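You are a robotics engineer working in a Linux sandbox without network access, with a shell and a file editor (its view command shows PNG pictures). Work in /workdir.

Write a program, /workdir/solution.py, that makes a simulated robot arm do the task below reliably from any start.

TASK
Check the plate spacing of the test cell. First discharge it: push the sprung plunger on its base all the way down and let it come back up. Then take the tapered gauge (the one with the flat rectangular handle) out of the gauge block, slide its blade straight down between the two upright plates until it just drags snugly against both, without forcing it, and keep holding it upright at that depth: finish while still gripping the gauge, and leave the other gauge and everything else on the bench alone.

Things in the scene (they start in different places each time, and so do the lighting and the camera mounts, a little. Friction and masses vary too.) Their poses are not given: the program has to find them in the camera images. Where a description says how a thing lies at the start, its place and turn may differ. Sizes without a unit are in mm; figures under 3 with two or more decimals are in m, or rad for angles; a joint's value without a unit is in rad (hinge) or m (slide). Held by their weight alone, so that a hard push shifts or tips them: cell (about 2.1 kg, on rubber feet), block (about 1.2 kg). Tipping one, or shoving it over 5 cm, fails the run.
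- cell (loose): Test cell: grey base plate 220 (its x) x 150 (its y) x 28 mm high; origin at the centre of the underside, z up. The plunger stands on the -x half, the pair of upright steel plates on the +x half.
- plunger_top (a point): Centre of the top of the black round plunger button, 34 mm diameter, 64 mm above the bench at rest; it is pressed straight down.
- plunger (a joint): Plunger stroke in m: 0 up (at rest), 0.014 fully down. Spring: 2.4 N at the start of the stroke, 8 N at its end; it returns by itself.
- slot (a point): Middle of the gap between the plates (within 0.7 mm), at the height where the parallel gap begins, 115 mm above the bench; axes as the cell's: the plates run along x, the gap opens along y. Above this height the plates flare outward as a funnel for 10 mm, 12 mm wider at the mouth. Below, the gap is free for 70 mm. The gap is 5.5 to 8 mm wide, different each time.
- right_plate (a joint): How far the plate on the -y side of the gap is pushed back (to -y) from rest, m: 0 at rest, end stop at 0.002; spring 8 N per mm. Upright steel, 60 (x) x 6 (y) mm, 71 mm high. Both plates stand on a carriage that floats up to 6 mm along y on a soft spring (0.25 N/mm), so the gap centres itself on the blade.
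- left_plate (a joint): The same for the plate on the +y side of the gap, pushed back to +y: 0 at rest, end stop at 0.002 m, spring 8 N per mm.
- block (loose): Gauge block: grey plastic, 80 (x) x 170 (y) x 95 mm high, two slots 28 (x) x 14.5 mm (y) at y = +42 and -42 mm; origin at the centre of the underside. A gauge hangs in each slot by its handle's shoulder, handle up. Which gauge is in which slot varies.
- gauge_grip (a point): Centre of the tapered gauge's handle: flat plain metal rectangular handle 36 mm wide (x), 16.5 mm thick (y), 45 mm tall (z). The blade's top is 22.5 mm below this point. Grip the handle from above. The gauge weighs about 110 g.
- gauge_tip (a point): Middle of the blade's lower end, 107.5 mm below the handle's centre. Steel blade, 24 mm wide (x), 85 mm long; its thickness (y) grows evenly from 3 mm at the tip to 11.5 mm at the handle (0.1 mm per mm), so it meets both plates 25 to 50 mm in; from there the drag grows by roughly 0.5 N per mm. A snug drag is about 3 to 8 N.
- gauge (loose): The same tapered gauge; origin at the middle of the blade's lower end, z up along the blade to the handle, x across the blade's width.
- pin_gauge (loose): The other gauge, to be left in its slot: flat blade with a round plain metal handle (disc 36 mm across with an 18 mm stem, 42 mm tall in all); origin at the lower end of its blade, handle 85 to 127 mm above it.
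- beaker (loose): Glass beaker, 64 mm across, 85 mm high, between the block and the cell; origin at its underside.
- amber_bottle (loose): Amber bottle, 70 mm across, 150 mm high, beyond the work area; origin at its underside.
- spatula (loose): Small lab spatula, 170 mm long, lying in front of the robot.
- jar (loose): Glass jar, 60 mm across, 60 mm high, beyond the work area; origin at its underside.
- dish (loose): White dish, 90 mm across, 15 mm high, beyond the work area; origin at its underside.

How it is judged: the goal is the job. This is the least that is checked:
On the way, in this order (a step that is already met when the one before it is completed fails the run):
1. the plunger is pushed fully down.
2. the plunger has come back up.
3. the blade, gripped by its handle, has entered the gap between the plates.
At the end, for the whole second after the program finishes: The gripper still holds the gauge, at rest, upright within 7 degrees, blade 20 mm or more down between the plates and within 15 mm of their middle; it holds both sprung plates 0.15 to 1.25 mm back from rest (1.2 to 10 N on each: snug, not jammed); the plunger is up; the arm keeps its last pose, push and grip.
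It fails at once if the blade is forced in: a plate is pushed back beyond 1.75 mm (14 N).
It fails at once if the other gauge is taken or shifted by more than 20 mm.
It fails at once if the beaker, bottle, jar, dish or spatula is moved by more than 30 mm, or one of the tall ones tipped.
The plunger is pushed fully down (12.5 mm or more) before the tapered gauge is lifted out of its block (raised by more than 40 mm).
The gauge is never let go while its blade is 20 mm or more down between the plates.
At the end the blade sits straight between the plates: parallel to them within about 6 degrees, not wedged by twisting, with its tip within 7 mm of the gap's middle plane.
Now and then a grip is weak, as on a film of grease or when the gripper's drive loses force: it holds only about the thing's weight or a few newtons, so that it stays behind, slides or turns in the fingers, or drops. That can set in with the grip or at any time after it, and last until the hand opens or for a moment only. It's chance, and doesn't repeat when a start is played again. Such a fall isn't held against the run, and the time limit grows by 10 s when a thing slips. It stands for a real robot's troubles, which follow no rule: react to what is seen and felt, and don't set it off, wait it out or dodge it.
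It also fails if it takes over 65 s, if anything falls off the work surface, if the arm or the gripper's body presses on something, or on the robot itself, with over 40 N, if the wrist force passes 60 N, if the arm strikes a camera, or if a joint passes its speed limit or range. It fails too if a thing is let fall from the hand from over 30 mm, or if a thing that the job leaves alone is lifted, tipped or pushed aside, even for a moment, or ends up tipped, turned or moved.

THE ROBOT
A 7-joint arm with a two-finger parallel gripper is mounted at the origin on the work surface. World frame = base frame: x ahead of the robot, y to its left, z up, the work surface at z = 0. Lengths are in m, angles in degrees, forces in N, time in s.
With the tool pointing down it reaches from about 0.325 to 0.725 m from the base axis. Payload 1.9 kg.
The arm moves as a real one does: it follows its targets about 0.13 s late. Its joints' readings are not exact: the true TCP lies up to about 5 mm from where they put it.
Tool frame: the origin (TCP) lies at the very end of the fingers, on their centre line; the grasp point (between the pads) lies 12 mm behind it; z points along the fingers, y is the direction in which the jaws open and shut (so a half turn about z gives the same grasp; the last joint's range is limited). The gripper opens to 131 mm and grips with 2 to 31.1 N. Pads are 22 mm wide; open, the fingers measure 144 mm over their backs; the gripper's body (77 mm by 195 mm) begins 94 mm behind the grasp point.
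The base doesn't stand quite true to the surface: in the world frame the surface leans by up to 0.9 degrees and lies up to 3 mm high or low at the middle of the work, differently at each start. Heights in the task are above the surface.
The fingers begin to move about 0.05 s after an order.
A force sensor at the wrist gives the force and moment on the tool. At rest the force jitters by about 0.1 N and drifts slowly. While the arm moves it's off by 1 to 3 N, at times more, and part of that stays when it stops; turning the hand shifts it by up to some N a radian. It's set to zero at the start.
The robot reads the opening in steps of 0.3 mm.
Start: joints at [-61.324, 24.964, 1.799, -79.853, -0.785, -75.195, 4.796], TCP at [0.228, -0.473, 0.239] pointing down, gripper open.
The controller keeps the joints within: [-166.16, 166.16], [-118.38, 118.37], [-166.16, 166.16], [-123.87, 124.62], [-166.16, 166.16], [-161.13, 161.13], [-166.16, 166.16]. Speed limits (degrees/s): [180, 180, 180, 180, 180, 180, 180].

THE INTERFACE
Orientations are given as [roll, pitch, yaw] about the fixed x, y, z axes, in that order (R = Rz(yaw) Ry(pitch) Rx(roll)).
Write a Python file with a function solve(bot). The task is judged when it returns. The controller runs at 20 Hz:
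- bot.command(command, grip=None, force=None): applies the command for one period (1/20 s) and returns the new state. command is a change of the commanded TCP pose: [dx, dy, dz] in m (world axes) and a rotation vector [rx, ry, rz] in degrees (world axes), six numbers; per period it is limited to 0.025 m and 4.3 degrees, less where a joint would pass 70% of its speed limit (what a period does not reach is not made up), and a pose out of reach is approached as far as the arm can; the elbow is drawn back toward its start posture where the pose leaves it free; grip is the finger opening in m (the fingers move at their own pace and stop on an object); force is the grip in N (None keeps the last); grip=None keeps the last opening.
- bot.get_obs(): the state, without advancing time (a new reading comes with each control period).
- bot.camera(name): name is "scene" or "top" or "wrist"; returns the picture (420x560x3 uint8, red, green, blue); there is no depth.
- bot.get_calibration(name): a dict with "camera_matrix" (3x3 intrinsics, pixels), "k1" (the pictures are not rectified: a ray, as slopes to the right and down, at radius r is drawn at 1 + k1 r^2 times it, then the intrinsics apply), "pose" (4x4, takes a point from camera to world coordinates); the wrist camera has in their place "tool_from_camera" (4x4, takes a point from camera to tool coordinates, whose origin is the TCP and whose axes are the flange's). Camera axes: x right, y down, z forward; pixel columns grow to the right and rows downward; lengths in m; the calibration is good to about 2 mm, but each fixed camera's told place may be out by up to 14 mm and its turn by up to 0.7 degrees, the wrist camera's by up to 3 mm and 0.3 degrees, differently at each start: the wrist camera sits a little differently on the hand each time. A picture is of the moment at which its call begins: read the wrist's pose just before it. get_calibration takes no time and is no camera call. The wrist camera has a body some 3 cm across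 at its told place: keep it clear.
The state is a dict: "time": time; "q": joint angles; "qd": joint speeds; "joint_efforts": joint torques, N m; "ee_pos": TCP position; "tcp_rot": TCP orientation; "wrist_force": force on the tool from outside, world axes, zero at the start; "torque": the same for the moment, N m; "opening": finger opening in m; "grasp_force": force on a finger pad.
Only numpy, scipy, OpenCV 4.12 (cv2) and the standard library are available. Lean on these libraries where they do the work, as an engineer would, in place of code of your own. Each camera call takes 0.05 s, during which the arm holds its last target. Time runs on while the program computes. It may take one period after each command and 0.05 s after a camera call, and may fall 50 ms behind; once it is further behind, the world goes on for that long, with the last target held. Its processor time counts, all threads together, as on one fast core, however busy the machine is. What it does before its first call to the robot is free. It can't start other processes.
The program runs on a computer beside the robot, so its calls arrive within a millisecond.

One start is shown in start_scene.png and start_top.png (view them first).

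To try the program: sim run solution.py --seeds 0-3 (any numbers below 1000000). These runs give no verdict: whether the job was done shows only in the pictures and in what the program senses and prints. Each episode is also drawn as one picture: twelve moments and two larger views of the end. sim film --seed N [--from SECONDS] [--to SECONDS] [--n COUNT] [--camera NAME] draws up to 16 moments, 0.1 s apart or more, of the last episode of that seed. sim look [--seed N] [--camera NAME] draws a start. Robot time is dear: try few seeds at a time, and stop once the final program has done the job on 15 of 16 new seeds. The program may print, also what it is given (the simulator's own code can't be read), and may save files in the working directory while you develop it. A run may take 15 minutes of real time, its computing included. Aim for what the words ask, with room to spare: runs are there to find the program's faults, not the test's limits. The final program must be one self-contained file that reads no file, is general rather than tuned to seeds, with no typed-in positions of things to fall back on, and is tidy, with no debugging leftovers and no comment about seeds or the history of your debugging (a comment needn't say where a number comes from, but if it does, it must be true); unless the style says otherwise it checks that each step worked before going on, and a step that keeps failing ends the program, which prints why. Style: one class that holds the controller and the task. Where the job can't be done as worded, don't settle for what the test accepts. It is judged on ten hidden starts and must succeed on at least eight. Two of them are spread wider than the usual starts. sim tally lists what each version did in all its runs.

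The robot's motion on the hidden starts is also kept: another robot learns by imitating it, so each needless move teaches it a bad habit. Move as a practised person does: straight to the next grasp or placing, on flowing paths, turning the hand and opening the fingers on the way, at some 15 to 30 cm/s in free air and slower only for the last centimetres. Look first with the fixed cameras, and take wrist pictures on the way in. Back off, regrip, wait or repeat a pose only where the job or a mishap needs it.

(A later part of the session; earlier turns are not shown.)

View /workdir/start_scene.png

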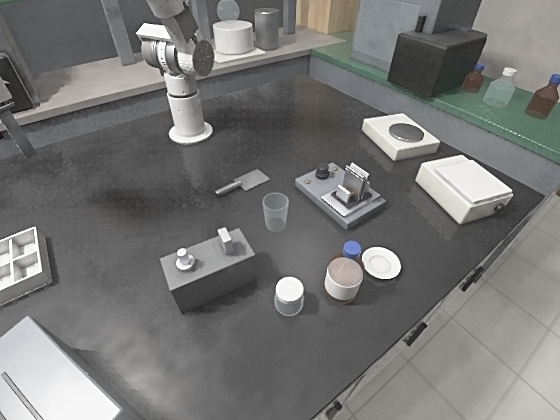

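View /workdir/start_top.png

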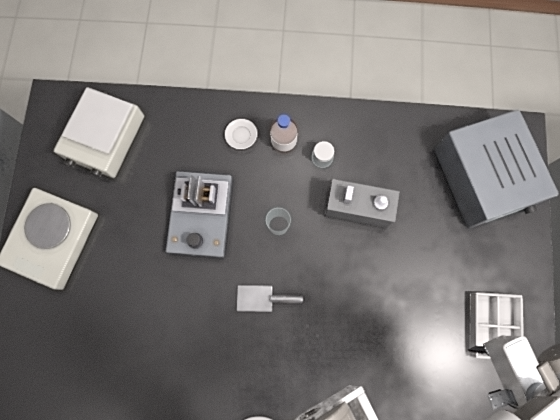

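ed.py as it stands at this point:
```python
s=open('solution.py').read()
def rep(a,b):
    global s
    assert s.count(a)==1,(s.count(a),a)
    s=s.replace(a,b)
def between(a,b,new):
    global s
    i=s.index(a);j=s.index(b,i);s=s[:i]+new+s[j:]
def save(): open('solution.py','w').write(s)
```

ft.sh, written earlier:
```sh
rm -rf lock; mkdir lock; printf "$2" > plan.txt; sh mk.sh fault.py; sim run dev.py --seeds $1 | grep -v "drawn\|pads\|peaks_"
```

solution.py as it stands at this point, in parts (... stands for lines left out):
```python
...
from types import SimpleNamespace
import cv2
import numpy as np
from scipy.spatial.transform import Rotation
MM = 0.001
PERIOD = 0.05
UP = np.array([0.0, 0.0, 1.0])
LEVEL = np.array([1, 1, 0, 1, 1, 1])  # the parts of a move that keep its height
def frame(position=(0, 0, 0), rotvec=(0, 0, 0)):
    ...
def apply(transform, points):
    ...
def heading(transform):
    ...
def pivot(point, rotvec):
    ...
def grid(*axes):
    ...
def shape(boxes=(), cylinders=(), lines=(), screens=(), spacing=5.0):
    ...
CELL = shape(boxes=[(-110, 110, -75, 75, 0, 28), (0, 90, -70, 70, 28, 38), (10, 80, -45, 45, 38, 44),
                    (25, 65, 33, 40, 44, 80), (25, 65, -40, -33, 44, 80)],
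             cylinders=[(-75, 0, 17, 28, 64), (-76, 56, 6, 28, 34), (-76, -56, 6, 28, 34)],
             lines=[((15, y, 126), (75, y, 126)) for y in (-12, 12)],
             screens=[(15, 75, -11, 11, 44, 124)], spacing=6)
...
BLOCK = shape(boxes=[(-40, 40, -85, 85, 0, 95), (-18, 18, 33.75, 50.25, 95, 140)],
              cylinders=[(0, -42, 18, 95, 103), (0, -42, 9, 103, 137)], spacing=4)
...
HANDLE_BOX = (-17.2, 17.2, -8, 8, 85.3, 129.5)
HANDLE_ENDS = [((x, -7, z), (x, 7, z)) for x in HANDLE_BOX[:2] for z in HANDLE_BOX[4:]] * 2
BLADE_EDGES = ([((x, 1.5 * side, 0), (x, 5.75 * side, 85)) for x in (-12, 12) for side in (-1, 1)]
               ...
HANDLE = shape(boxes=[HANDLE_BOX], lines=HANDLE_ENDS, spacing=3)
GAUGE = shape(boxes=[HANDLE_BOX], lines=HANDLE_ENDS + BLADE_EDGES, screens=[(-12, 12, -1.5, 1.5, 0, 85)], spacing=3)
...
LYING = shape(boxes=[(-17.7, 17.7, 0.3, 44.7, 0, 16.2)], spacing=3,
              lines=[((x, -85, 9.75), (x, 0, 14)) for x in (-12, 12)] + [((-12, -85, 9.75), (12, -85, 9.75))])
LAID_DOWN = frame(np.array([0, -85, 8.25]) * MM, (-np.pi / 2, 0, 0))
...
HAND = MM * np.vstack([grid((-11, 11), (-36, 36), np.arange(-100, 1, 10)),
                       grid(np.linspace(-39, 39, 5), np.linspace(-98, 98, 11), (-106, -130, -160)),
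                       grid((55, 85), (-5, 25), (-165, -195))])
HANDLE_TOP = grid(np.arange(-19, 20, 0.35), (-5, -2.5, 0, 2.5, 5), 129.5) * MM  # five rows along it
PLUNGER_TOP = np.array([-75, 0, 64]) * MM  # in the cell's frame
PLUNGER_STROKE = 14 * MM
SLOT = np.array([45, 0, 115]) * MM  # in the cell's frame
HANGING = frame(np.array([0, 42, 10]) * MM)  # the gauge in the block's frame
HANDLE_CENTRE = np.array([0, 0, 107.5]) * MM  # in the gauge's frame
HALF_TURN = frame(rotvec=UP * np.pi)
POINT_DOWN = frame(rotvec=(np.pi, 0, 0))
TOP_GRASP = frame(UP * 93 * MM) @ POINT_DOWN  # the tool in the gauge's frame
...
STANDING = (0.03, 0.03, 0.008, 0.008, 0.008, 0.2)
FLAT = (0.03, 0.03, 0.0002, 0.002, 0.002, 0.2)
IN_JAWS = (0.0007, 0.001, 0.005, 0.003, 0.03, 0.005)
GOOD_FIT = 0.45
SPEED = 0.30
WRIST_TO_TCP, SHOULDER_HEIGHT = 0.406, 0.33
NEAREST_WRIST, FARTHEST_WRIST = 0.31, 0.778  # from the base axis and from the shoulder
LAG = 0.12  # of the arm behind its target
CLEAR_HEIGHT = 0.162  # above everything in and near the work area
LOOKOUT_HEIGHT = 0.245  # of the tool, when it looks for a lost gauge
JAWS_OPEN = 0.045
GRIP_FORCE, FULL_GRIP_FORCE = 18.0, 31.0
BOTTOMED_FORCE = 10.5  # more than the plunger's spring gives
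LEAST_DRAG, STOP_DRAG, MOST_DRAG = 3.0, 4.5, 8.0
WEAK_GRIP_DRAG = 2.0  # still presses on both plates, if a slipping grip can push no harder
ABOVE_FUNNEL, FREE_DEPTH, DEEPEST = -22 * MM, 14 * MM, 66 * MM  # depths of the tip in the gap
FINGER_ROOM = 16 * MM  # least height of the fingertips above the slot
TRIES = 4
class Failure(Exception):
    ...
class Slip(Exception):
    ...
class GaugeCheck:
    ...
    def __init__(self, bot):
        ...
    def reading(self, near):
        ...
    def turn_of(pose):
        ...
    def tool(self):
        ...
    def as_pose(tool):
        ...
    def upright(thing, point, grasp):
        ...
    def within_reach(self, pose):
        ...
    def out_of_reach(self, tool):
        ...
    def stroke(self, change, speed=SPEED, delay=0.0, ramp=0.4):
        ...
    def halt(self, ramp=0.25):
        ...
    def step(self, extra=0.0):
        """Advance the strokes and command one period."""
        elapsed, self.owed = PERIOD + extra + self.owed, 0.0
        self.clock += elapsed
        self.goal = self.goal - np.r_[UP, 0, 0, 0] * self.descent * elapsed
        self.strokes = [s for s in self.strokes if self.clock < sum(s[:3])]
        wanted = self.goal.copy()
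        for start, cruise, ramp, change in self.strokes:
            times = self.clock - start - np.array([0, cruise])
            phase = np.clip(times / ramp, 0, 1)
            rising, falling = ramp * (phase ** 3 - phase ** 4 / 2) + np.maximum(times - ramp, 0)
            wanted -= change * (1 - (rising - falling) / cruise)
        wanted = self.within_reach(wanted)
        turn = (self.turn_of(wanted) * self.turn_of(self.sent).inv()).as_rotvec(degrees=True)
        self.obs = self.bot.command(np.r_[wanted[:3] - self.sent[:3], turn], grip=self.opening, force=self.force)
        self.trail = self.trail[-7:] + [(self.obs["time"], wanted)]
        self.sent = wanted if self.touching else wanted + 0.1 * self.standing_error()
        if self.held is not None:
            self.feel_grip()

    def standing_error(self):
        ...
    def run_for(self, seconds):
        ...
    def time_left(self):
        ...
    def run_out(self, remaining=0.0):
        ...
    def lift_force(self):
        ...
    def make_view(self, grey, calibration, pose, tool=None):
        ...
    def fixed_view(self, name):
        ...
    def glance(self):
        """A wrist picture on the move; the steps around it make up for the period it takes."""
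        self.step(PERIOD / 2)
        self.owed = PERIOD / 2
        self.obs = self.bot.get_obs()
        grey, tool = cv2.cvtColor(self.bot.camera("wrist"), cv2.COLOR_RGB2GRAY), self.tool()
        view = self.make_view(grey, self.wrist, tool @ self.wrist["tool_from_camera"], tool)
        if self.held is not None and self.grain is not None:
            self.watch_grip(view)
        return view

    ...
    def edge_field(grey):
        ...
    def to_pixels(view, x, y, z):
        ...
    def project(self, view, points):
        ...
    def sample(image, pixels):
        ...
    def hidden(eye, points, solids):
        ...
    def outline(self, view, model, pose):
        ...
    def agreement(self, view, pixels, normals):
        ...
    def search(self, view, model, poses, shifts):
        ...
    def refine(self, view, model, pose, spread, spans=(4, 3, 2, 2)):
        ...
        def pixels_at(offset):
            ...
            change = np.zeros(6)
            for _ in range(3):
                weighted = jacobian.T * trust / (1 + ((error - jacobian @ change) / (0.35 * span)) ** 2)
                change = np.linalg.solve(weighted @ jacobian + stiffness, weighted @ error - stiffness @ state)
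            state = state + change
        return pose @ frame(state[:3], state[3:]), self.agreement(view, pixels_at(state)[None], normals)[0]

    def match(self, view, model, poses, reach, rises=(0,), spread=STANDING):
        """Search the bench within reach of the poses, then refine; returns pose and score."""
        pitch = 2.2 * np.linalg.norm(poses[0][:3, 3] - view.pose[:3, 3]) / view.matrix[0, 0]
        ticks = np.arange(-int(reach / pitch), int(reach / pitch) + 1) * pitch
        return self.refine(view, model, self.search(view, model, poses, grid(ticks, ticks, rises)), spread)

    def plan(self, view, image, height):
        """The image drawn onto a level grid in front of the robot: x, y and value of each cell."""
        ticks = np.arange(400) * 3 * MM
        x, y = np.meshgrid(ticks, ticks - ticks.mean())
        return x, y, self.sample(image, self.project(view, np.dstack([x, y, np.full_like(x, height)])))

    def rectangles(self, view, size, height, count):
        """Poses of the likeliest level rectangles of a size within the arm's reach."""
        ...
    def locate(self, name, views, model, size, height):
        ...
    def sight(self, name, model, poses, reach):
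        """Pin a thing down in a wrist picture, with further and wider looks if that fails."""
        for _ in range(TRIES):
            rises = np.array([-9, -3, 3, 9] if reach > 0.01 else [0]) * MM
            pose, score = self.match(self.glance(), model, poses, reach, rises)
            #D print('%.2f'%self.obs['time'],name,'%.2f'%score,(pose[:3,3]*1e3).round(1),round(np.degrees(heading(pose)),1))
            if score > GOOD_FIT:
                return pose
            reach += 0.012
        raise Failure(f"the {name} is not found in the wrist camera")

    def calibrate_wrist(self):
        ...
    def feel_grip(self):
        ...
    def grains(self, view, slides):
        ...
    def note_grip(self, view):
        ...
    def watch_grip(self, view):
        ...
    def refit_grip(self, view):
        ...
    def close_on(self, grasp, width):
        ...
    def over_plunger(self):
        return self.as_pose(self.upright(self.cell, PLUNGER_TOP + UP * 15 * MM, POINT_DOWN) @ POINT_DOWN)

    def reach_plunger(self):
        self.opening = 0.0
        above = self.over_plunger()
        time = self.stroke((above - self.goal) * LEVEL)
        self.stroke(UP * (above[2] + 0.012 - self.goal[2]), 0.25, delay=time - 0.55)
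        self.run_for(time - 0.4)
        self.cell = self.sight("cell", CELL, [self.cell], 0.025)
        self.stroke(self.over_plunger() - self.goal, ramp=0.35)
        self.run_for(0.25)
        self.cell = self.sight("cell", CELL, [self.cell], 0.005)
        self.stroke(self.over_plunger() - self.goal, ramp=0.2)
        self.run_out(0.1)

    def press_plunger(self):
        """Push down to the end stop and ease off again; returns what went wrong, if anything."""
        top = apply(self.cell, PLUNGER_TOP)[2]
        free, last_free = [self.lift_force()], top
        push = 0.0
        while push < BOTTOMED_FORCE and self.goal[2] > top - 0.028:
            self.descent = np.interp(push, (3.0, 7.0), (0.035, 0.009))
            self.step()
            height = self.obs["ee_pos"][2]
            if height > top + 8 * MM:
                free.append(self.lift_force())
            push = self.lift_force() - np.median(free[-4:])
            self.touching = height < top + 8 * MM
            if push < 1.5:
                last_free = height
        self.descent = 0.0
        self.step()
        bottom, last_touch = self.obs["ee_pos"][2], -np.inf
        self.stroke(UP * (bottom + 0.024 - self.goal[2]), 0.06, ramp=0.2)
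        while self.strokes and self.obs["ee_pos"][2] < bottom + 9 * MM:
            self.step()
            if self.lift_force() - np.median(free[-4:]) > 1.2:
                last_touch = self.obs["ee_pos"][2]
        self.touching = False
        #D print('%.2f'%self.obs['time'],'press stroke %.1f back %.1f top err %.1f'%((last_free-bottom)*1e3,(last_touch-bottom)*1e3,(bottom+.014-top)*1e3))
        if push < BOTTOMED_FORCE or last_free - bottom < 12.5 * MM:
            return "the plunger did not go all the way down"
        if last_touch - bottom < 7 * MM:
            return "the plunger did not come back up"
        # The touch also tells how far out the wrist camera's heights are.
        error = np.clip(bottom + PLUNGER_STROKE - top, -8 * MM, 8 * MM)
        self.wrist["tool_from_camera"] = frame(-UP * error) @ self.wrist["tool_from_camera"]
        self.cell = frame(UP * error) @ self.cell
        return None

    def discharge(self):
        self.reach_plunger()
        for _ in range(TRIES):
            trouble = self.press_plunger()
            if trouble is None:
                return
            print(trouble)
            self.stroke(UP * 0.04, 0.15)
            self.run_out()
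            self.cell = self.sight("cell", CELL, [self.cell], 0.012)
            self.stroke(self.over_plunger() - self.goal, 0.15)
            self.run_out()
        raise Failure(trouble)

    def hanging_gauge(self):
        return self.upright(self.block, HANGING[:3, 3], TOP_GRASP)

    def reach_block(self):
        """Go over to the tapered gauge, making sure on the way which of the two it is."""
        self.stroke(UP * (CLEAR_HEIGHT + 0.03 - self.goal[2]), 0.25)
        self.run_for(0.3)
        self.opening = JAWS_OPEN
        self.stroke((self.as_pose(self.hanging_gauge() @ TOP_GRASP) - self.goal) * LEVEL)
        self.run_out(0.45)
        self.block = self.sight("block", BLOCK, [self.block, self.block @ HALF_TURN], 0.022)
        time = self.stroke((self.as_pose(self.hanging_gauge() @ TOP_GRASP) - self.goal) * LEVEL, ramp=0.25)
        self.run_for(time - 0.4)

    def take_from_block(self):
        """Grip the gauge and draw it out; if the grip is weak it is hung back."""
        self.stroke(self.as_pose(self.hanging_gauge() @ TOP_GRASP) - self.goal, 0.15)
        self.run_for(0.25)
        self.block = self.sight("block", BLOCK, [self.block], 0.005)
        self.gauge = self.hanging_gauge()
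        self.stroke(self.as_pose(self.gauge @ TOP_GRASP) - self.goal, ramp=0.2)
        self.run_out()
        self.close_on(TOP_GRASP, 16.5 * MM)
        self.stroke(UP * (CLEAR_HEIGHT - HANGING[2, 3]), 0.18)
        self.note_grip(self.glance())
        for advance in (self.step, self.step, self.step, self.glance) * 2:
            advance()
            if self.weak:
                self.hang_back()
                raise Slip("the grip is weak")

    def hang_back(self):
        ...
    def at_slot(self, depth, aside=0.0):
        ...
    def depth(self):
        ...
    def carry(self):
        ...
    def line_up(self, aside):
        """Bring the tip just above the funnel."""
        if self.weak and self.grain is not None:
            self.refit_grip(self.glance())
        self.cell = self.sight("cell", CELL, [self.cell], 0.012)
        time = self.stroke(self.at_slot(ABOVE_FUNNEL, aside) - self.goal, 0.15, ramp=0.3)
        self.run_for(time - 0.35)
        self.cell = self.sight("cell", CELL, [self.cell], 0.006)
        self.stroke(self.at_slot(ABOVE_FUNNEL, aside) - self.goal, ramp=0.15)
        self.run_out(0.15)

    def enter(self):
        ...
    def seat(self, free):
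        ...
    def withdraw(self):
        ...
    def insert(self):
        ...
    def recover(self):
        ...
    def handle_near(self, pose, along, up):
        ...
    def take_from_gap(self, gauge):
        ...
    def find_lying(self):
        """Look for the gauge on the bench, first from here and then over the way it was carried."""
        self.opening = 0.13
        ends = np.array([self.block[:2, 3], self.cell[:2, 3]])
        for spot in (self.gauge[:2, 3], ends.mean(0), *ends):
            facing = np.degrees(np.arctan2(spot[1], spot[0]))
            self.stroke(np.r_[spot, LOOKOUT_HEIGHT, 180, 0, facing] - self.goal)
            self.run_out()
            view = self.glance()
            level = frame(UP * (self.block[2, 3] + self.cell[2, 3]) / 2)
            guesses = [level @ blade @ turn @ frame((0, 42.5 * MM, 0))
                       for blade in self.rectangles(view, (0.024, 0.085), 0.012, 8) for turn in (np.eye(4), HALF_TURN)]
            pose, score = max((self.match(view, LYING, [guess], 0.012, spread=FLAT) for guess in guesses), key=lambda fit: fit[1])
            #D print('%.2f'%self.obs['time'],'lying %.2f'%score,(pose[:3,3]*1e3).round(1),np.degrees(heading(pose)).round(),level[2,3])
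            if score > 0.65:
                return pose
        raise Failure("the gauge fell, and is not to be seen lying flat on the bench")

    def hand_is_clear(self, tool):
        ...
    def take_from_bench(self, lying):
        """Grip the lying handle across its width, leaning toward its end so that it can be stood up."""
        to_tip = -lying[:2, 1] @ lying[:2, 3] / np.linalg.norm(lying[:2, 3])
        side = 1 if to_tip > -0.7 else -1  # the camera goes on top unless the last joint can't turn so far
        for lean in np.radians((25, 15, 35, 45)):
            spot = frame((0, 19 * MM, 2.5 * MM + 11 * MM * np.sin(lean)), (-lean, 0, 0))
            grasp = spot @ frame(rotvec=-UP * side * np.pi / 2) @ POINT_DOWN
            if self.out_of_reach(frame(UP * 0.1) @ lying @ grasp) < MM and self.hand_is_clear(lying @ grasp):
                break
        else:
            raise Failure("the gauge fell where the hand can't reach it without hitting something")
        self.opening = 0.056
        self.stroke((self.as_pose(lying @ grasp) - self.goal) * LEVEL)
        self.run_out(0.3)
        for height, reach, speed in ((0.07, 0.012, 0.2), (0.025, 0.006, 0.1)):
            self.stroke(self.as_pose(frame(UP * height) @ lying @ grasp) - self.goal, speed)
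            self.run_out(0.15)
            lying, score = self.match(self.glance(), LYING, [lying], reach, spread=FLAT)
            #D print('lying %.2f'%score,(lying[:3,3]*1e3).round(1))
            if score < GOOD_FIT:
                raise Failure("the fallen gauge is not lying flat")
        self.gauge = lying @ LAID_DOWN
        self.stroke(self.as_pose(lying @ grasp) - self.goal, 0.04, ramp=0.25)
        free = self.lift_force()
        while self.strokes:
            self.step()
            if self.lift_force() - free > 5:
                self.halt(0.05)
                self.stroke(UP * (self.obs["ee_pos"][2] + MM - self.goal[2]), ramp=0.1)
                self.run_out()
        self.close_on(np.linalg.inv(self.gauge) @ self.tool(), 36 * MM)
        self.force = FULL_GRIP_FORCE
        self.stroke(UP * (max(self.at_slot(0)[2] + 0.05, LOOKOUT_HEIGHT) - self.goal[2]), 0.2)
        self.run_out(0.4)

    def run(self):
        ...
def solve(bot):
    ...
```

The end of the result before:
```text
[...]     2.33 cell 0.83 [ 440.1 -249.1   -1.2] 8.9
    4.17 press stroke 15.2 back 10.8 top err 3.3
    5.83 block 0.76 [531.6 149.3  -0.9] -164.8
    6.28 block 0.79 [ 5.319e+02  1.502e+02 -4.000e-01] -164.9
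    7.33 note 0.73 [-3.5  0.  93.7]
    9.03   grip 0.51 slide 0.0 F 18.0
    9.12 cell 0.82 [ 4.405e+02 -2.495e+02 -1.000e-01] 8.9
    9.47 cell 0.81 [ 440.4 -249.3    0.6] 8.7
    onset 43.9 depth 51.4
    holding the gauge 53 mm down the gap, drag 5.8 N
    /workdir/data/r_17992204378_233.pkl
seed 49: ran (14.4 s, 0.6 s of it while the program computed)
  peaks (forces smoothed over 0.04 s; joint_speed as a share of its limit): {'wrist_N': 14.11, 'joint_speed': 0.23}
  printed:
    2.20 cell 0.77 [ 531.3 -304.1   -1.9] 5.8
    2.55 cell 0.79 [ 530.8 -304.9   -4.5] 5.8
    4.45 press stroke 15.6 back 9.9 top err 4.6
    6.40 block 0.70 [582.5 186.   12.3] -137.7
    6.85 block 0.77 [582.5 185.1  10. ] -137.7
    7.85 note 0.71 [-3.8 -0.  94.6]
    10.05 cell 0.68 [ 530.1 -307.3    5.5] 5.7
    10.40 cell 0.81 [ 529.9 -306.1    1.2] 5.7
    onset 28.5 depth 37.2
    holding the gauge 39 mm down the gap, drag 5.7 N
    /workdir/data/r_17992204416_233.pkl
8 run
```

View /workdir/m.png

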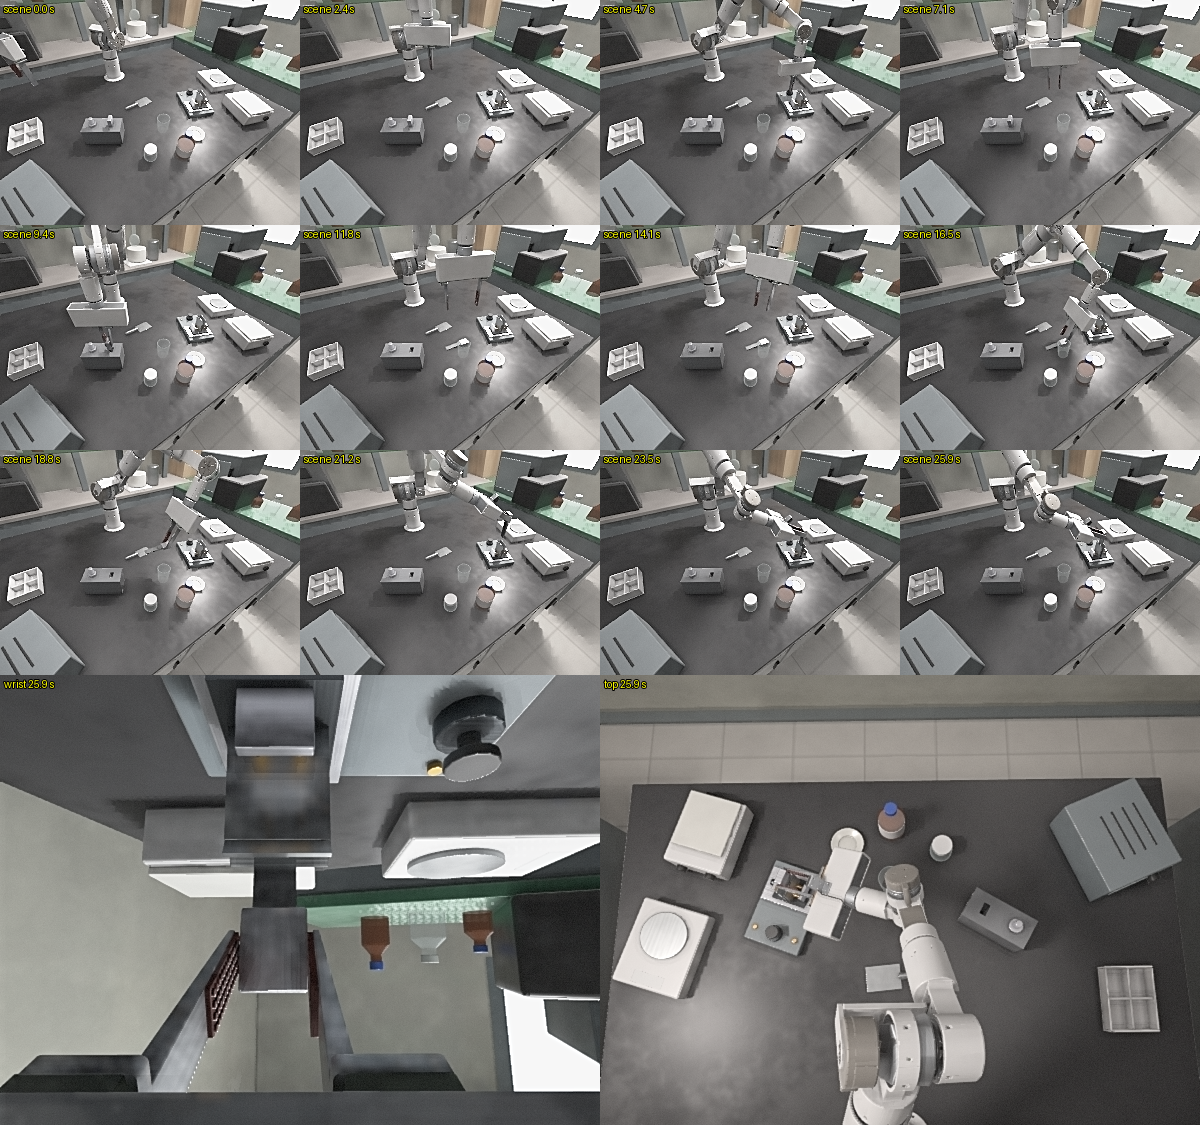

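```bash
cd /workdir; python3 - <<'E'
from ed import *
between("        self.cell = self.sight(\"cell\", CELL, [self.cell], 0.012)\n        time = self.stroke(self.at_slot","    def enter",'''        self.stroke(self.at_slot(ABOVE_FUNNEL, aside) - self.goal, 0.15, delay=0.1, ramp=0.3)
        self.run_out(0.25)
        for _ in range(TRIES):
            self.cell = self.sight("cell", CELL, [self.cell], 0.012)
            correction = self.at_slot(ABOVE_FUNNEL, aside) - self.goal
            self.stroke(correction, ramp=0.15)
            if np.linalg.norm(correction[:2]) < 3 * MM:
                break
            self.run_out()
        self.run_out(0.15)

''')
rep("""            rises = np.array([-9, -3, 3, 9] if reach > 0.01 else [0]) * MM
            pose, score = self.match(self.glance(), model, poses, reach, rises)""","""            pose, score = self.match(self.glance(), model, poses, reach, np.arange(-10, 11, 5) * MM)""")
rep("PLUNGER_TOP + UP * 15 * MM","PLUNGER_TOP + UP * 17 * MM")
rep("top + 8 * MM:","top + 10 * MM:");rep("height < top + 8 * MM","height < top + 10 * MM")
rep("error = np.clip(bottom + PLUNGER_STROKE - top, -8 * MM, 8 * MM)","error = bottom + PLUNGER_STROKE - top")
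rep("side = 1 if to_tip > -0.7 else -1  # the camera goes on top unless the last joint can't turn so far","side = 1 if to_tip > 0 else -1  # whichever turns the hand less")
rep("        to_tip = -lying[:2, 1] @ lying[:2, 3] / np.linalg.norm(lying[:2, 3])\n        side = 1 if to_tip > 0 else","        side = 1 if lying[:2, 1] @ lying[:2, 3] < 0 else")
save()
E
cat > t8.py <<'E'
exec(open('t6.py').read().split("for f in")[0])
for f in sorted(glob.glob('data/r_*')+glob.glob('drops/r_*')):
    l,P=pickle.load(open(f,'rb'));b=Fake(P);g=GaugeCheck(b);g.calibrate_wrist()
    b.i=1;t=g.fixed_view('top');b.i=2;s=g.fixed_view('scene');B=g.locate('b',[t,s],BLOCK,(.08,.17),.095);o=''
    for i in(5,6):
        b.i=i;t0=time.process_time();w=g.glance();R=np.arange(-10,11,5)*MM
        a=g.match(w,BLOCK,[B],.022,R);c=g.match(w,BLOCK,[B@HALF_TURN],.022,R);o+=' %.2f %.2f d%.0f (%.3f)'%(a[1],c[1],np.linalg.norm((a[0]-B)[:2,3])*1e3,time.process_time()-t0)
    print(o)
E
OMP_NUM_THREADS=1 OPENBLAS_NUM_THREADS=1 python3 t8.py
```

```text
 0.77 0.67 d10 (0.053) 0.78 0.66 d10 (0.035)
 0.69 0.51 d11 (0.027) 0.66 0.52 d11 (0.024)
 0.76 0.71 d9 (0.033) 0.78 0.63 d8 (0.029)
 0.74 0.65 d4 (0.023) 0.81 0.67 d4 (0.025)
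 0.76 0.63 d6 (0.034) 0.70 0.52 d6 (0.027)
 0.73 0.55 d4 (0.027) 0.73 0.55 d4 (0.031)
 0.72 0.55 d4 (0.029) 0.74 0.55 d4 (0.033)
 0.80 0.62 d14 (0.027) 0.73 0.60 d14 (0.028)
 0.79 0.69 d3 (0.037) 0.78 0.66 d3 (0.037)
 0.74 0.62 d10 (0.043) 0.67 0.49 d9 (0.036)
 0.65 0.59 d9 (0.036) 0.79 0.60 d10 (0.035)
 0.69 0.56 d1 (0.036) 0.73 0.53 d2 (0.037)
 0.64 0.52 d16 (0.033) 0.77 0.60 d12 (0.028)
 0.79 0.73 d8 (0.027) 0.84 0.63 d9 (0.027)
 0.75 0.61 d5 (0.027) 0.76 0.65 d2 (0.027)
 0.80 0.60 d3 (0.031) 0.69 0.51 d4 (0.028)
 0.76 0.67 d7 (0.034) 0.80 0.66 d9 (0.029)
 0.69 0.61 d5 (0.028) 0.80 0.64 d8 (0.028)
 0.70 0.57 d4 (0.036) 0.76 0.59 d5 (0.028)
 0.76 0.63 d6 (0.038) 0.70 0.52 d6 (0.030)
 0.56 0.49 d17 (0.032) 0.79 0.61 d18 (0.029)
 0.78 0.73 d8 (0.027) 0.84 0.63 d9 (0.029)
 0.72 0.55 d4 (0.029) 0.73 0.55 d4 (0.036)
```

```bash
cd /workdir; python3 - <<'E'
from ed import *
between("    def reach_block","        self.close_on(TOP_GRASP",'''    def at_block(self):
        return self.as_pose(self.hanging_gauge() @ TOP_GRASP)

    def reach_block(self):
        """Go over to the tapered gauge and start down, making sure that it is not the other one."""
        for _ in range(2):
            self.stroke(UP * (CLEAR_HEIGHT + 0.03 - self.goal[2]), 0.25)
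            self.run_for(0.3)
            self.opening = JAWS_OPEN
            self.stroke((self.at_block() - self.goal) * LEVEL)
            self.run_out(0.4)
            expected = self.block = self.sight("block", BLOCK, [self.block], 0.025)
            self.stroke((self.at_block() - self.goal) * LEVEL, ramp=0.25)
            self.run_out(0.4)
            self.stroke(self.at_block() - self.goal, 0.15)
            self.run_for(0.25)
            self.block = self.sight("block", BLOCK, [expected, expected @ HALF_TURN], 0.007)
            if self.block[:3, 1] @ expected[:3, 1] > 0:
                return
            self.halt()
        raise Failure("the two gauges can't be told apart")

    def take_from_block(self):
        """Grip the gauge and draw it out; if the grip is weak it is hung back."""
        self.gauge = self.hanging_gauge()
        self.stroke(self.at_block() - self.goal, 0.12, ramp=0.25)
        self.run_out()
''')
rep("is not None:\n            return self.take_from_block()","is not None:\n            self.block = self.sight(\"block\", BLOCK, [self.block], 0.007)\n            return self.take_from_block()")
between("    def match(","    def plan",'''    def match(self, view, model, poses, reach, rises=(0,), spread=STANDING):
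        """Search the bench within reach of each pose and refine; returns the best pose and its score."""
        pitch = 2.2 * np.linalg.norm(poses[0][:3, 3] - view.pose[:3, 3]) / view.matrix[0, 0]
        ticks = np.arange(-int(reach / pitch), int(reach / pitch) + 1) * pitch
        fits = [self.refine(view, model, self.search(view, model, [pose], grid(ticks, ticks, rises)), spread)
                for pose in poses]
        return max(fits, key=lambda fit: fit[1])

''')
rep("max((self.match(view, LYING, [guess], 0.012, spread=FLAT) for guess in guesses), key=lambda fit: fit[1])","self.match(view, LYING, guesses, 0.012, spread=FLAT)")
rep("CELL, [self.cell], 0.005)","CELL, [self.cell], 0.007)")
save()
E
awk 'length>120{print FILENAME": "FNR": "length}' solution.py; sed -n '/# -* the grip/,$p' solution.py | grep -v '#D'; sh ft.sh 50-53 'open 2.9 .25\nopen 3.3 .25\nforce 0.0 20\nopen 1.3 .25\n'
```

```text
solution.py: 411: 121
solution.py: 441: 124
solution.py: 498: 155
solution.py: 513: 144
solution.py: 574: 155
solution.py: 801: 135
solution.py: 811: 128
    # ---------------------------------------------------------------- the grip

    def feel_grip(self):
        if self.obs["opening"] < self.width - 4 * MM:
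            self.gauge, self.held = self.tool() @ self.held, None
            self.halt(0.15)
            self.stroke(UP * 12 * MM, ramp=0.1)  # the shut fingers must not land on it
            raise Slip("the gauge left the fingers")
        if self.obs["grasp_force"] < 0.6 * GRIP_FORCE:
            self.weak, self.force = True, FULL_GRIP_FORCE

    def grains(self, view, slides):
        """The brushed pattern on top of the held handle, were it slid out by each of the lengths."""
        pose = view.tool @ self.held
        points = apply(pose, HANDLE_TOP) - np.multiply.outer(slides, pose[:3, 2])[:, None]
        steps = np.diff(self.sample(view.grey, self.project(view, points)).reshape(len(slides), 5, -1).mean(1))
        steps /= np.sqrt(np.abs(steps) + 2)
        steps -= steps.mean(1, keepdims=True)
        return steps / (np.linalg.norm(steps, axis=1, keepdims=True) + 1e-6)

    def note_grip(self, view):
        """Measure where along the pads the handle sits, and remember how it looks."""
        pose = view.tool @ self.held
        shifts = grid(np.arange(-7, 7.1, 0.4), (-0.5, 0, 0.5), (-1.5, 0, 1.5)) * MM @ pose[:3, :3].T
        seen, score = self.refine(view, HANDLE, self.search(view, HANDLE, [pose], shifts), IN_JAWS, (2, 2))
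        if score > GOOD_FIT:
            self.held = self.held @ frame(((np.linalg.inv(pose) @ seen)[0, 3], 0, 0))
        self.grain = self.grains(view, [0.0])[0]

    def watch_grip(self, view):
        """Follow the gauge as it slides in the jaws."""
        slides = np.arange(-35, 85) * 0.4 * MM
        likeness = self.grains(view, slides) @ self.grain
        moved = likeness.max() > max(0.5, likeness[slides == 0][0] + 0.1)
        slide = slides[likeness.argmax()] if moved else 0.0
        if abs(slide) > 1.5 * MM:
            print(f"the gauge slid {slide / MM:.0f} mm in the fingers")
            self.weak, self.force = True, FULL_GRIP_FORCE
        elif likeness.max() < 0.5:
            self.weak = True
        self.held = self.held @ frame(-UP * slide)
        self.grain = self.grains(view, [0.0])[0]

    def refit_grip(self, view):
        """After a slip, with the blade in plain view: find how the gauge now lies in the jaws."""
        pose = view.tool @ self.held
        shifts = grid((-2, -1, 0, 1, 2), 0, np.arange(-16, 16.1, 1.5)) * MM @ pose[:3, :3].T
        turns = [pose @ pivot(HANDLE_CENTRE, (0, turn, 0)) for turn in np.radians(np.arange(-15, 16, 3))]
        seen, score = self.refine(view, GAUGE, self.search(view, GAUGE, turns, shifts), IN_JAWS, (2, 2))
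        if score > max(GOOD_FIT, self.refine(view, GAUGE, pose, IN_JAWS, (2, 2))[1] + 0.1):
            change = np.linalg.inv(pose) @ seen
            self.held = self.held @ frame(change[:3, 3] * (1, 0, 1), (0, np.arcsin(change[0, 2]), 0))
            self.grain = self.grains(view, [0.0])[0]

    def close_on(self, grasp, width):
        """Close the jaws on the handle, the tool being at the grasp pose in the gauge's frame."""
        self.opening, self.force, self.touching = 0.0, GRIP_FORCE, True
        for _ in range(20):
            before = self.obs["opening"]
            self.step()
            if before < width + 3 * MM and before - self.obs["opening"] < 0.5 * MM:
                break
        self.touching = False
        if abs(self.obs["opening"] - width) > 2.5 * MM:
            raise Slip(f"the jaws closed to {self.obs['opening'] / MM:.0f} mm, not on the handle")
        self.held, self.width, self.weak, self.grain = np.linalg.inv(grasp), width, False, None

    # ---------------------------------------------------------------- the task

    def over_plunger(self):
        return self.as_pose(self.upright(self.cell, PLUNGER_TOP + UP * 17 * MM, POINT_DOWN) @ POINT_DOWN)

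    def reach_plunger(self):
        self.opening = 0.0
        above = self.over_plunger()
        time = self.stroke((above - self.goal) * LEVEL)
        self.stroke(UP * (above[2] + 0.012 - self.goal[2]), 0.25, delay=time - 0.55)
        self.run_for(time - 0.4)
        self.cell = self.sight("cell", CELL, [self.cell], 0.025)
        self.stroke(self.over_plunger() - self.goal, ramp=0.35)
        self.run_for(0.25)
        self.cell = self.sight("cell", CELL, [self.cell], 0.007)
        self.stroke(self.over_plunger() - self.goal, ramp=0.2)
        self.run_out(0.1)

    def press_plunger(self):
        """Push down to the end stop and ease off again; returns what went wrong, if anything."""
        top = apply(self.cell, PLUNGER_TOP)[2]
        free, last_free = [self.lift_force()], top
        push = 0.0
        while push < BOTTOMED_FORCE and self.goal[2] > top - 0.028:
            self.descent = np.interp(push, (3.0, 7.0), (0.035, 0.009))
            self.step()
            height = self.obs["ee_pos"][2]
            if height > top + 10 * MM:
                free.append(self.lift_force())
            push = self.lift_force() - np.median(free[-4:])
            self.touching = height < top + 10 * MM
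            if push < 1.5:
                last_free = height
        self.descent = 0.0
        self.step()
        bottom, last_touch = self.obs["ee_pos"][2], -np.inf
        self.stroke(UP * (bottom + 0.024 - self.goal[2]), 0.06, ramp=0.2)
        while self.strokes and self.obs["ee_pos"][2] < bottom + 9 * MM:
            self.step()
            if self.lift_force() - np.median(free[-4:]) > 1.2:
                last_touch = self.obs["ee_pos"][2]
        self.touching = False
        if push < BOTTOMED_FORCE or last_free - bottom < 12.5 * MM:
            return "the plunger did not go all the way down"
        if last_touch - bottom < 7 * MM:
            return "the plunger did not come back up"
        # The touch also tells how far out the wrist camera's heights are.
        error = bottom + PLUNGER_STROKE - top
        self.wrist["tool_from_camera"] = frame(-UP * error) @ self.wrist["tool_from_camera"]
        self.cell = frame(UP * error) @ self.cell
        return None

    def discharge(self):
        self.reach_plunger()
        for _ in range(TRIES):
            trouble = self.press_plunger()
            if trouble is None:
                return
            print(trouble)
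            self.stroke(UP * 0.04, 0.15)
            self.run_out()
            self.cell = self.sight("cell", CELL, [self.cell], 0.012)
            self.stroke(self.over_plunger() - self.goal, 0.15)
            self.run_out()
        raise Failure(trouble)

    def hanging_gauge(self):
        return self.upright(self.block, HANGING[:3, 3], TOP_GRASP)

    def at_block(self):
        return self.as_pose(self.hanging_gauge() @ TOP_GRASP)

    def reach_block(self):
        """Go over to the tapered gauge and start down, making sure that it is not the other one."""
        for _ in range(2):
            self.stroke(UP * (CLEAR_HEIGHT + 0.03 - self.goal[2]), 0.25)
            self.run_for(0.3)
            self.opening = JAWS_OPEN
            self.stroke((self.at_block() - self.goal) * LEVEL)
            self.run_out(0.4)
            expected = self.block = self.sight("block", BLOCK, [self.block], 0.025)
            self.stroke((self.at_block() - self.goal) * LEVEL, ramp=0.25)
            self.run_out(0.4)
            self.stroke(self.at_block() - self.goal, 0.15)
            self.run_for(0.25)
            self.block = self.sight("block", BLOCK, [expected, expected @ HALF_TURN], 0.007)
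            if self.block[:3, 1] @ expected[:3, 1] > 0:
                return
            self.halt()
        raise Failure("the two gauges can't be told apart")

    def take_from_block(self):
        """Grip the gauge and draw it out; if the grip is weak it is hung back."""
        self.gauge = self.hanging_gauge()
        self.stroke(self.at_block() - self.goal, 0.12, ramp=0.25)
        self.run_out()
        self.close_on(TOP_GRASP, 16.5 * MM)
        self.stroke(UP * (CLEAR_HEIGHT - HANGING[2, 3]), 0.18)
        self.note_grip(self.glance())
        for advance in (self.step, self.step, self.step, self.glance) * 2:
            advance()
            if self.weak:
                self.hang_back()
                raise Slip("the grip is weak")

    def hang_back(self):
        """Lower the gauge until its shoulder is nearly on the block."""
        self.halt()
        self.run_out(0.1)
        self.glance()
        height = self.gauge[2, 3] + max(self.held[2, 3], TOP_GRASP[2, 3]) + 4 * MM
        self.stroke(UP * min(height - self.goal[2], 0), 0.12, ramp=0.3)
        self.run_out()
        self.held = None

    def at_slot(self, depth, aside=0.0):
        """The tool pose that holds the gauge upright with its tip so far down the gap."""
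        grasp, point = np.linalg.inv(self.held), SLOT + (0, aside, -depth)
        place = self.upright(self.cell, point, grasp)
        if abs(grasp[1, 2]) > 0.5:  # held from the side: take the shorter turn, reach permitting
            place = min(place, place @ HALF_TURN, key=lambda gauge: (
                self.out_of_reach(frame(UP * (depth + 0.05)) @ gauge @ grasp) // 0.01,
                abs(self.as_pose(gauge @ grasp)[5] - self.goal[5])))
        return self.as_pose(place @ grasp)

    def depth(self):
        return apply(self.cell, SLOT)[2] - (self.tool() @ self.held)[2, 3]

    def carry(self):
        """Go over to the gap, keeping the tip above everything should the gauge slide."""
        self.stroke((self.at_slot(0) - self.goal) * LEVEL, delay=0.1)
        while self.time_left() > 0.5:
            self.run_for(min(0.5, self.time_left() - 0.5))
            before = self.held[2, 3]
            self.glance()
            if self.held[2, 3] > before + MM:
                self.stroke(UP * (self.held[2, 3] - before), ramp=0.15)

    def line_up(self, aside):
        """Bring the tip just above the funnel."""
        if self.weak and self.grain is not None:
            self.refit_grip(self.glance())
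        self.stroke(self.at_slot(ABOVE_FUNNEL, aside) - self.goal, 0.15, delay=0.1, ramp=0.3)
        self.run_out(0.25)
        for _ in range(TRIES):
            self.cell = self.sight("cell", CELL, [self.cell], 0.012)
            correction = self.at_slot(ABOVE_FUNNEL, aside) - self.goal
            self.stroke(correction, ramp=0.15)
            if np.linalg.norm(correction[:2]) < 3 * MM:
                break
            self.run_out()
        self.run_out(0.15)

    def enter(self):
        """Pass the funnel; returns the wrist force of the free blade, or None if it is blocked."""
        forces = [self.lift_force()]
        self.descent = 0.04
        while self.depth() < FREE_DEPTH:
            self.step()
            forces.append(self.lift_force())
            if len(forces) > 4 and min(forces[-2:]) - np.median(forces) > 3.5:
                return None
        return np.percentile(forces[-10:], 40)

    def seat(self, free):
        """Slide down until the blade drags snugly; returns the drag reached."""
        self.touching = True
        floor = apply(self.cell, SLOT)[2] + FINGER_ROOM
        drags, onset, longest, next_look = [0.0] * 3, self.depth(), self.held[2, 3], self.clock
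        while self.goal[2] > floor and self.depth() < DEEPEST and self.held[2, 3] > longest - 8 * MM:
            drag = np.mean(drags[-3:])
            if drag < 1.2:
                onset = self.depth()
            if drag > STOP_DRAG or (drag > LEAST_DRAG and self.depth() > onset + 13 * MM):
                break
            self.descent = np.interp(drag, (0.7, 3.5), (0.022, 0.010))
            if self.clock > next_look:
                self.glance()
                longest, next_look = max(longest, self.held[2, 3]), self.clock + 0.5
            else:
                self.step()
            drags.append(self.lift_force() - free)
        self.descent = 0.0
        for _ in range(8):
            self.step()
            drags.append(self.lift_force() - free)
        return np.convolve(drags[-12:], np.ones(4) / 4, "valid").max()

    def withdraw(self):
        """Draw the blade straight up out of the gap."""
        self.descent, self.touching = 0.0, False
        self.glance()
        self.stroke(UP * (self.at_slot(ABOVE_FUNNEL - 0.01)[2] - self.goal[2]), 0.12, ramp=0.3)
        self.run_out()

    def insert(self):
        aside = 0.0
        for attempt in range(TRIES):
            self.line_up(aside)
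            free = self.enter()
            if free is None:
                trouble = "the blade is blocked at the funnel"
                aside = 5 * MM * (-1) ** attempt
            else:
                drag = self.seat(free)
                if (WEAK_GRIP_DRAG if self.weak else LEAST_DRAG) <= drag <= MOST_DRAG:
                    print(f"holding the gauge {self.depth() / MM:.0f} mm down the gap, drag {drag:.1f} N")
                    return
                trouble = f"a drag of {drag:.1f} N is not snug"
            print(trouble)
            self.withdraw()
        raise Failure(trouble)

    # ---------------------------------------------------------------- after a slip

    def recover(self):
        """Look where the gauge has ended up and take it from there."""
        self.run_out()
        self.opening, self.touching = JAWS_OPEN, False
        self.run_for(0.2)
        hanging = self.hanging_gauge()
        standing = self.upright(self.cell, SLOT - UP * 0.045, TOP_GRASP)
        if np.linalg.norm((self.gauge - hanging)[:2, 3]) < 0.02 and self.handle_near(hanging, 4, 3) is not None:
            self.block = self.sight("block", BLOCK, [self.block], 0.007)
            return self.take_from_block()
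        self.stroke(UP * max(LOOKOUT_HEIGHT - self.goal[2], 0), 0.2)
        self.run_out(0.3)
        if np.linalg.norm((self.gauge - standing)[:2, 3]) < 0.04:
            self.stroke((self.as_pose(standing @ TOP_GRASP) - self.goal) * LEVEL)
            self.run_out()
            gauge = self.handle_near(standing, 20, 27)
            if gauge is not None:
                return self.take_from_gap(gauge)
        return self.take_from_bench(self.find_lying())

    def handle_near(self, pose, along, up):
        """The upright gauge within so many mm of a pose along its x and z, if it is there."""
        view = self.glance()
        shifts = grid(np.arange(-along, along, 0.7), (-1.5, 0, 1.5), np.arange(-up, up, 1.5)) * MM @ pose[:3, :3].T
        pose, score = self.refine(view, HANDLE, self.search(view, HANDLE, [pose], shifts), IN_JAWS, (2, 2))
        return frame(pose[:3, 3], UP * heading(pose)) if score > GOOD_FIT else None

    def take_from_gap(self, gauge):
        self.gauge = gauge
        grip = self.as_pose(gauge @ TOP_GRASP)
        grip[2] = max(grip[2], apply(self.cell, SLOT)[2] + FINGER_ROOM + 4 * MM)
        self.stroke(grip - self.goal, 0.12)
        self.run_out()
        self.close_on(np.linalg.inv(gauge) @ self.tool(), 16.5 * MM)
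        self.note_grip(self.glance())
        self.withdraw()
        self.refit_grip(self.glance())

    def find_lying(self):
        """Look for the gauge on the bench, first from here and then over the way it was carried."""
        self.opening = 0.13
        ends = np.array([self.block[:2, 3], self.cell[:2, 3]])
        for spot in (self.gauge[:2, 3], ends.mean(0), *ends):
            facing = np.degrees(np.arctan2(spot[1], spot[0]))
            self.stroke(np.r_[spot, LOOKOUT_HEIGHT, 180, 0, facing] - self.goal)
            self.run_out()
            view = self.glance()
            level = frame(UP * (self.block[2, 3] + self.cell[2, 3]) / 2)
            guesses = [level @ blade @ turn @ frame((0, 42.5 * MM, 0))
                       for blade in self.rectangles(view, (0.024, 0.085), 0.012, 8) for turn in (np.eye(4), HALF_TURN)]
            pose, score = self.match(view, LYING, guesses, 0.012, spread=FLAT)
            if score > 0.65:
                return pose
        raise Failure("the gauge fell, and is not to be seen lying flat on the bench")

    def hand_is_clear(self, tool):
        """Whether the hand, from the tool pose straight up, stays off the cell, block and bottle."""
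        points = apply(tool, HAND)
        for model, pose in ((CELL, self.cell), (BLOCK, self.block)):
            local = apply(np.linalg.inv(pose), points)[:, None]
            if ((local[..., :2] > model.solids[:, 0, :2] - 5 * MM).all(2) & (local < model.solids[:, 1] + 5 * MM).all(2)).any():
                return False
        x, y, blueness = self.plan(self.top, cv2.subtract(self.top.image[..., 2], self.top.image[..., 0]), 0.145)
        cap = (blueness > 60) & (np.hypot(x, y) < 1.0)
        low = points[points[:, 2] < CLEAR_HEIGHT, :2]
        return not cap.any() or np.linalg.norm(low - (np.median(x[cap]), np.median(y[cap])), axis=1).min() > 0.05

    def take_from_bench(self, lying):
        """Grip the lying handle across its width, leaning toward its end so that it can be stood up."""
        side = 1 if lying[:2, 1] @ lying[:2, 3] < 0 else -1  # whichever turns the hand less
        for lean in np.radians((25, 15, 35, 45)):
            spot = frame((0, 19 * MM, 2.5 * MM + 11 * MM * np.sin(lean)), (-lean, 0, 0))
            grasp = spot @ frame(rotvec=-UP * side * np.pi / 2) @ POINT_DOWN
            if self.out_of_reach(frame(UP * 0.1) @ lying @ grasp) < MM and self.hand_is_clear(lying @ grasp):
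                break
        else:
            raise Failure("the gauge fell where the hand can't reach it without hitting something")
        self.opening = 0.056
        self.stroke((self.as_pose(lying @ grasp) - self.goal) * LEVEL)
        self.run_out(0.3)
        for height, reach, speed in ((0.07, 0.012, 0.2), (0.025, 0.006, 0.1)):
            self.stroke(self.as_pose(frame(UP * height) @ lying @ grasp) - self.goal, speed)
            self.run_out(0.15)
            lying, score = self.match(self.glance(), LYING, [lying], reach, spread=FLAT)
            if score < GOOD_FIT:
                raise Failure("the fallen gauge is not lying flat")
        self.gauge = lying @ LAID_DOWN
        self.stroke(self.as_pose(lying @ grasp) - self.goal, 0.04, ramp=0.25)
        free = self.lift_force()
        while self.strokes:
            self.step()
            if self.lift_force() - free > 5:
                self.halt(0.05)
                self.stroke(UP * (self.obs["ee_pos"][2] + MM - self.goal[2]), ramp=0.1)
                self.run_out()
        self.close_on(np.linalg.inv(self.gauge) @ self.tool(), 36 * MM)
        self.force = FULL_GRIP_FORCE
        self.stroke(UP * (max(self.at_slot(0)[2] + 0.05, LOOKOUT_HEIGHT) - self.goal[2]), 0.2)
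        self.run_out(0.4)

    def run(self):
        self.calibrate_wrist()
        self.top = self.fixed_view("top")
        views = [self.top, self.fixed_view("scene")]
        self.cell = self.locate("cell", views, CELL, (0.22, 0.15), 0.028)
        self.block = self.locate("block", views, BLOCK, (0.08, 0.17), 0.095)
        self.discharge()
        self.reach_block()
        take = self.take_from_block
        for _ in range(TRIES):
            try:
                take()
                self.carry()
                self.insert()
                return
            except Slip as slip:
                print(slip)
                take = self.recover
        self.run_out()
        raise Failure("the gauge keeps slipping")


def solve(bot):
    try:
        GaugeCheck(bot).run()
    except Failure as failure:
        print(f"stopped: {failure}")
seed 50: ran (22.02 s, 0.33 s of it while the program computed)
  peaks (forces smoothed over 0.04 s; joint_speed as a share of its limit): {'wrist_N': 11.58, 'joint_speed': 0.26}
  printed:
    FAULT open 2.9 0.25
    2.23 cell 0.78 [ 579.3 -229.4   -1.7] 21.8
    2.58 cell 0.82 [ 579.2 -230.3   -5.4] 21.5
    4.47 press stroke 15.3 back 10.3 top err 4.5
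    6.67 block 0.74 [531.9 340.8   9.4] -176.0
    7.12 block 0.74 [531.3 340.5   8.5] -176.1
    8.12 note 0.67 [-4.1 -0.6 93.9]
    10.97 cell 0.77 [ 578.2 -230.5   -1. ] 21.4
    the gauge left the fingers
    13.07 handle 0.69 [ 625.8 -209.9   55.7]
    14.72 note 0.71 [-2.   0.6 95.6]
    refit 0.65/0.61 [-1.00000e-03  0.00000e+00 -4.00000e-03  3.59948e+02 -1.47000e-01
      1.30000e-02]
    17.02 cell 0.78 [ 577.7 -230.5   -1.2] 21.3
    onset 48.8 depth 58.4
    holding the gauge 60 mm down the gap, drag 5.4 N
    /workdir/data/r_17992205518_384.pkl
seed 51: ran (13.72 s, 0.37 s of it while the program computed)
  peaks (forces smoothed over 0.04 s; joint_speed as a share of its limit): {'wrist_N': 14.06, 'joint_speed': 0.49}
  printed:
    FAULT open 3.3 0.25
    2.72 cell 0.85 [568.9  83.6  -4.8] -12.7
    3.07 cell 0.83 [568.5  83.4  -5. ] -12.6
    4.92 press stroke 15.4 back 10.3 top err 5.1
    5.97 block 0.75 [ 553.6 -128.7    6.2] 21.2
    6.42 block 0.77 [ 553.3 -130.3    5.1] 21.2
    7.47 note 0.73 [-3.6  0.  96.2]
    8.77   grip 0.58 slide 3.2 F 18.0
    the gauge slid 3 mm in the fingers
    8.87   grip 0.62 slide -2.8 F 31.0
    the gauge slid -3 mm in the fingers
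    refit 0.73/0.66 [ 0.     0.    -0.008  0.055 -0.386 -0.022]
    9.42 cell 0.78 [567.6  82.5  -2.2] -12.7
    10.77   grip 0.78 slide 8.4 F 0.0
    the gauge slid 8 mm in the fingers
    11.37   grip 0.80 slide 6.0 F 17.0
    the gauge slid 6 mm in the fingers
    11.97   grip 0.74 slide -8.0 F 17.0
    the gauge slid -8 mm in the fingers
    onset 32.2 depth 45.4
    holding the gauge 48 mm down the gap, drag 2.8 N
    /workdir/data/r_17992205533_224.pkl
seed 52: ran (18.02 s, 0.23 s of it while the program computed)
  peaks (forces smoothed over 0.04 s; joint_speed as a share of its limit): {'wrist_N': 15.72, 'joint_speed': 0.3}
  printed:
    FAULT force 0.0 20.0
    3.02 cell 0.89 [567.  232.5  -3.1] -22.6
    3.38 cell 0.87 [566.8 232.2  -2.7] -22.6
    5.28 press stroke 14.6 back 9.5 top err 5.1
    7.28 block 0.78 [ 542.5 -188.2    4.4] -177.9
    7.72 block 0.79 [ 541.8 -188.3    3.6] -178.0
    8.78 note 0.53 [ 0.1  0.  97. ]
    the grip is weak
    9.97 handle 0.70 [ 542.9 -230.6   11.4]
    10.07 block 0.73 [ 541.6 -188.1    3.6] -178.1
    10.97 note 0.63 [-1.2  0.  91.7]
    13.62 cell 0.81 [566.1 231.5   1.8] -22.6
    onset 36.8 depth 45.5
    holding the gauge 47 mm down the gap, drag 5.5 N
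    /workdir/data/r_17992205400_309.pkl
seed 53: ran (17.93 s, 0.98 s of it while the program computed)
  peaks (forces smoothed over 0.04 s; joint_speed as a share of its limit): {'wrist_N': 15.63, 'joint_speed': 0.23}
  printed:
    FAULT open 1.3 0.25
    3.17 cell 0.86 [5.418e+02 2.883e+02 5.000e-01] 19.8
    3.52 cell 0.86 [ 5.414e+02  2.884e+02 -1.000e-01] 19.8
    5.47 press stroke 15.5 back 9.8 top err 3.9
    7.12 block 0.65 [ 598.  -140.9    7.3] 24.3
    7.58 block 0.82 [ 597.7 -141.1    7.6] 24.1
    8.57 note 0.61 [-0.6  0.6 93.7]
    the gauge left the fingers
    11.93 lying 0.46 [602.2 392.4   5.7] -73.0 0.005686512561897368
    13.00 lying 0.38 [583.6 252.1   5.7] 103.0 0.005686512561897368
    14.37 lying 0.44 [578.5 214.7   5.7] -171.0 0.005686512561897368
    16.44 lying 0.46 [583.6 176.6   5.7] -165.0 0.005686512561897368
    stopped: the gauge fell, and is not to be seen lying flat on the bench
    /workdir/data/r_17992205375_298.pkl
4 run
```

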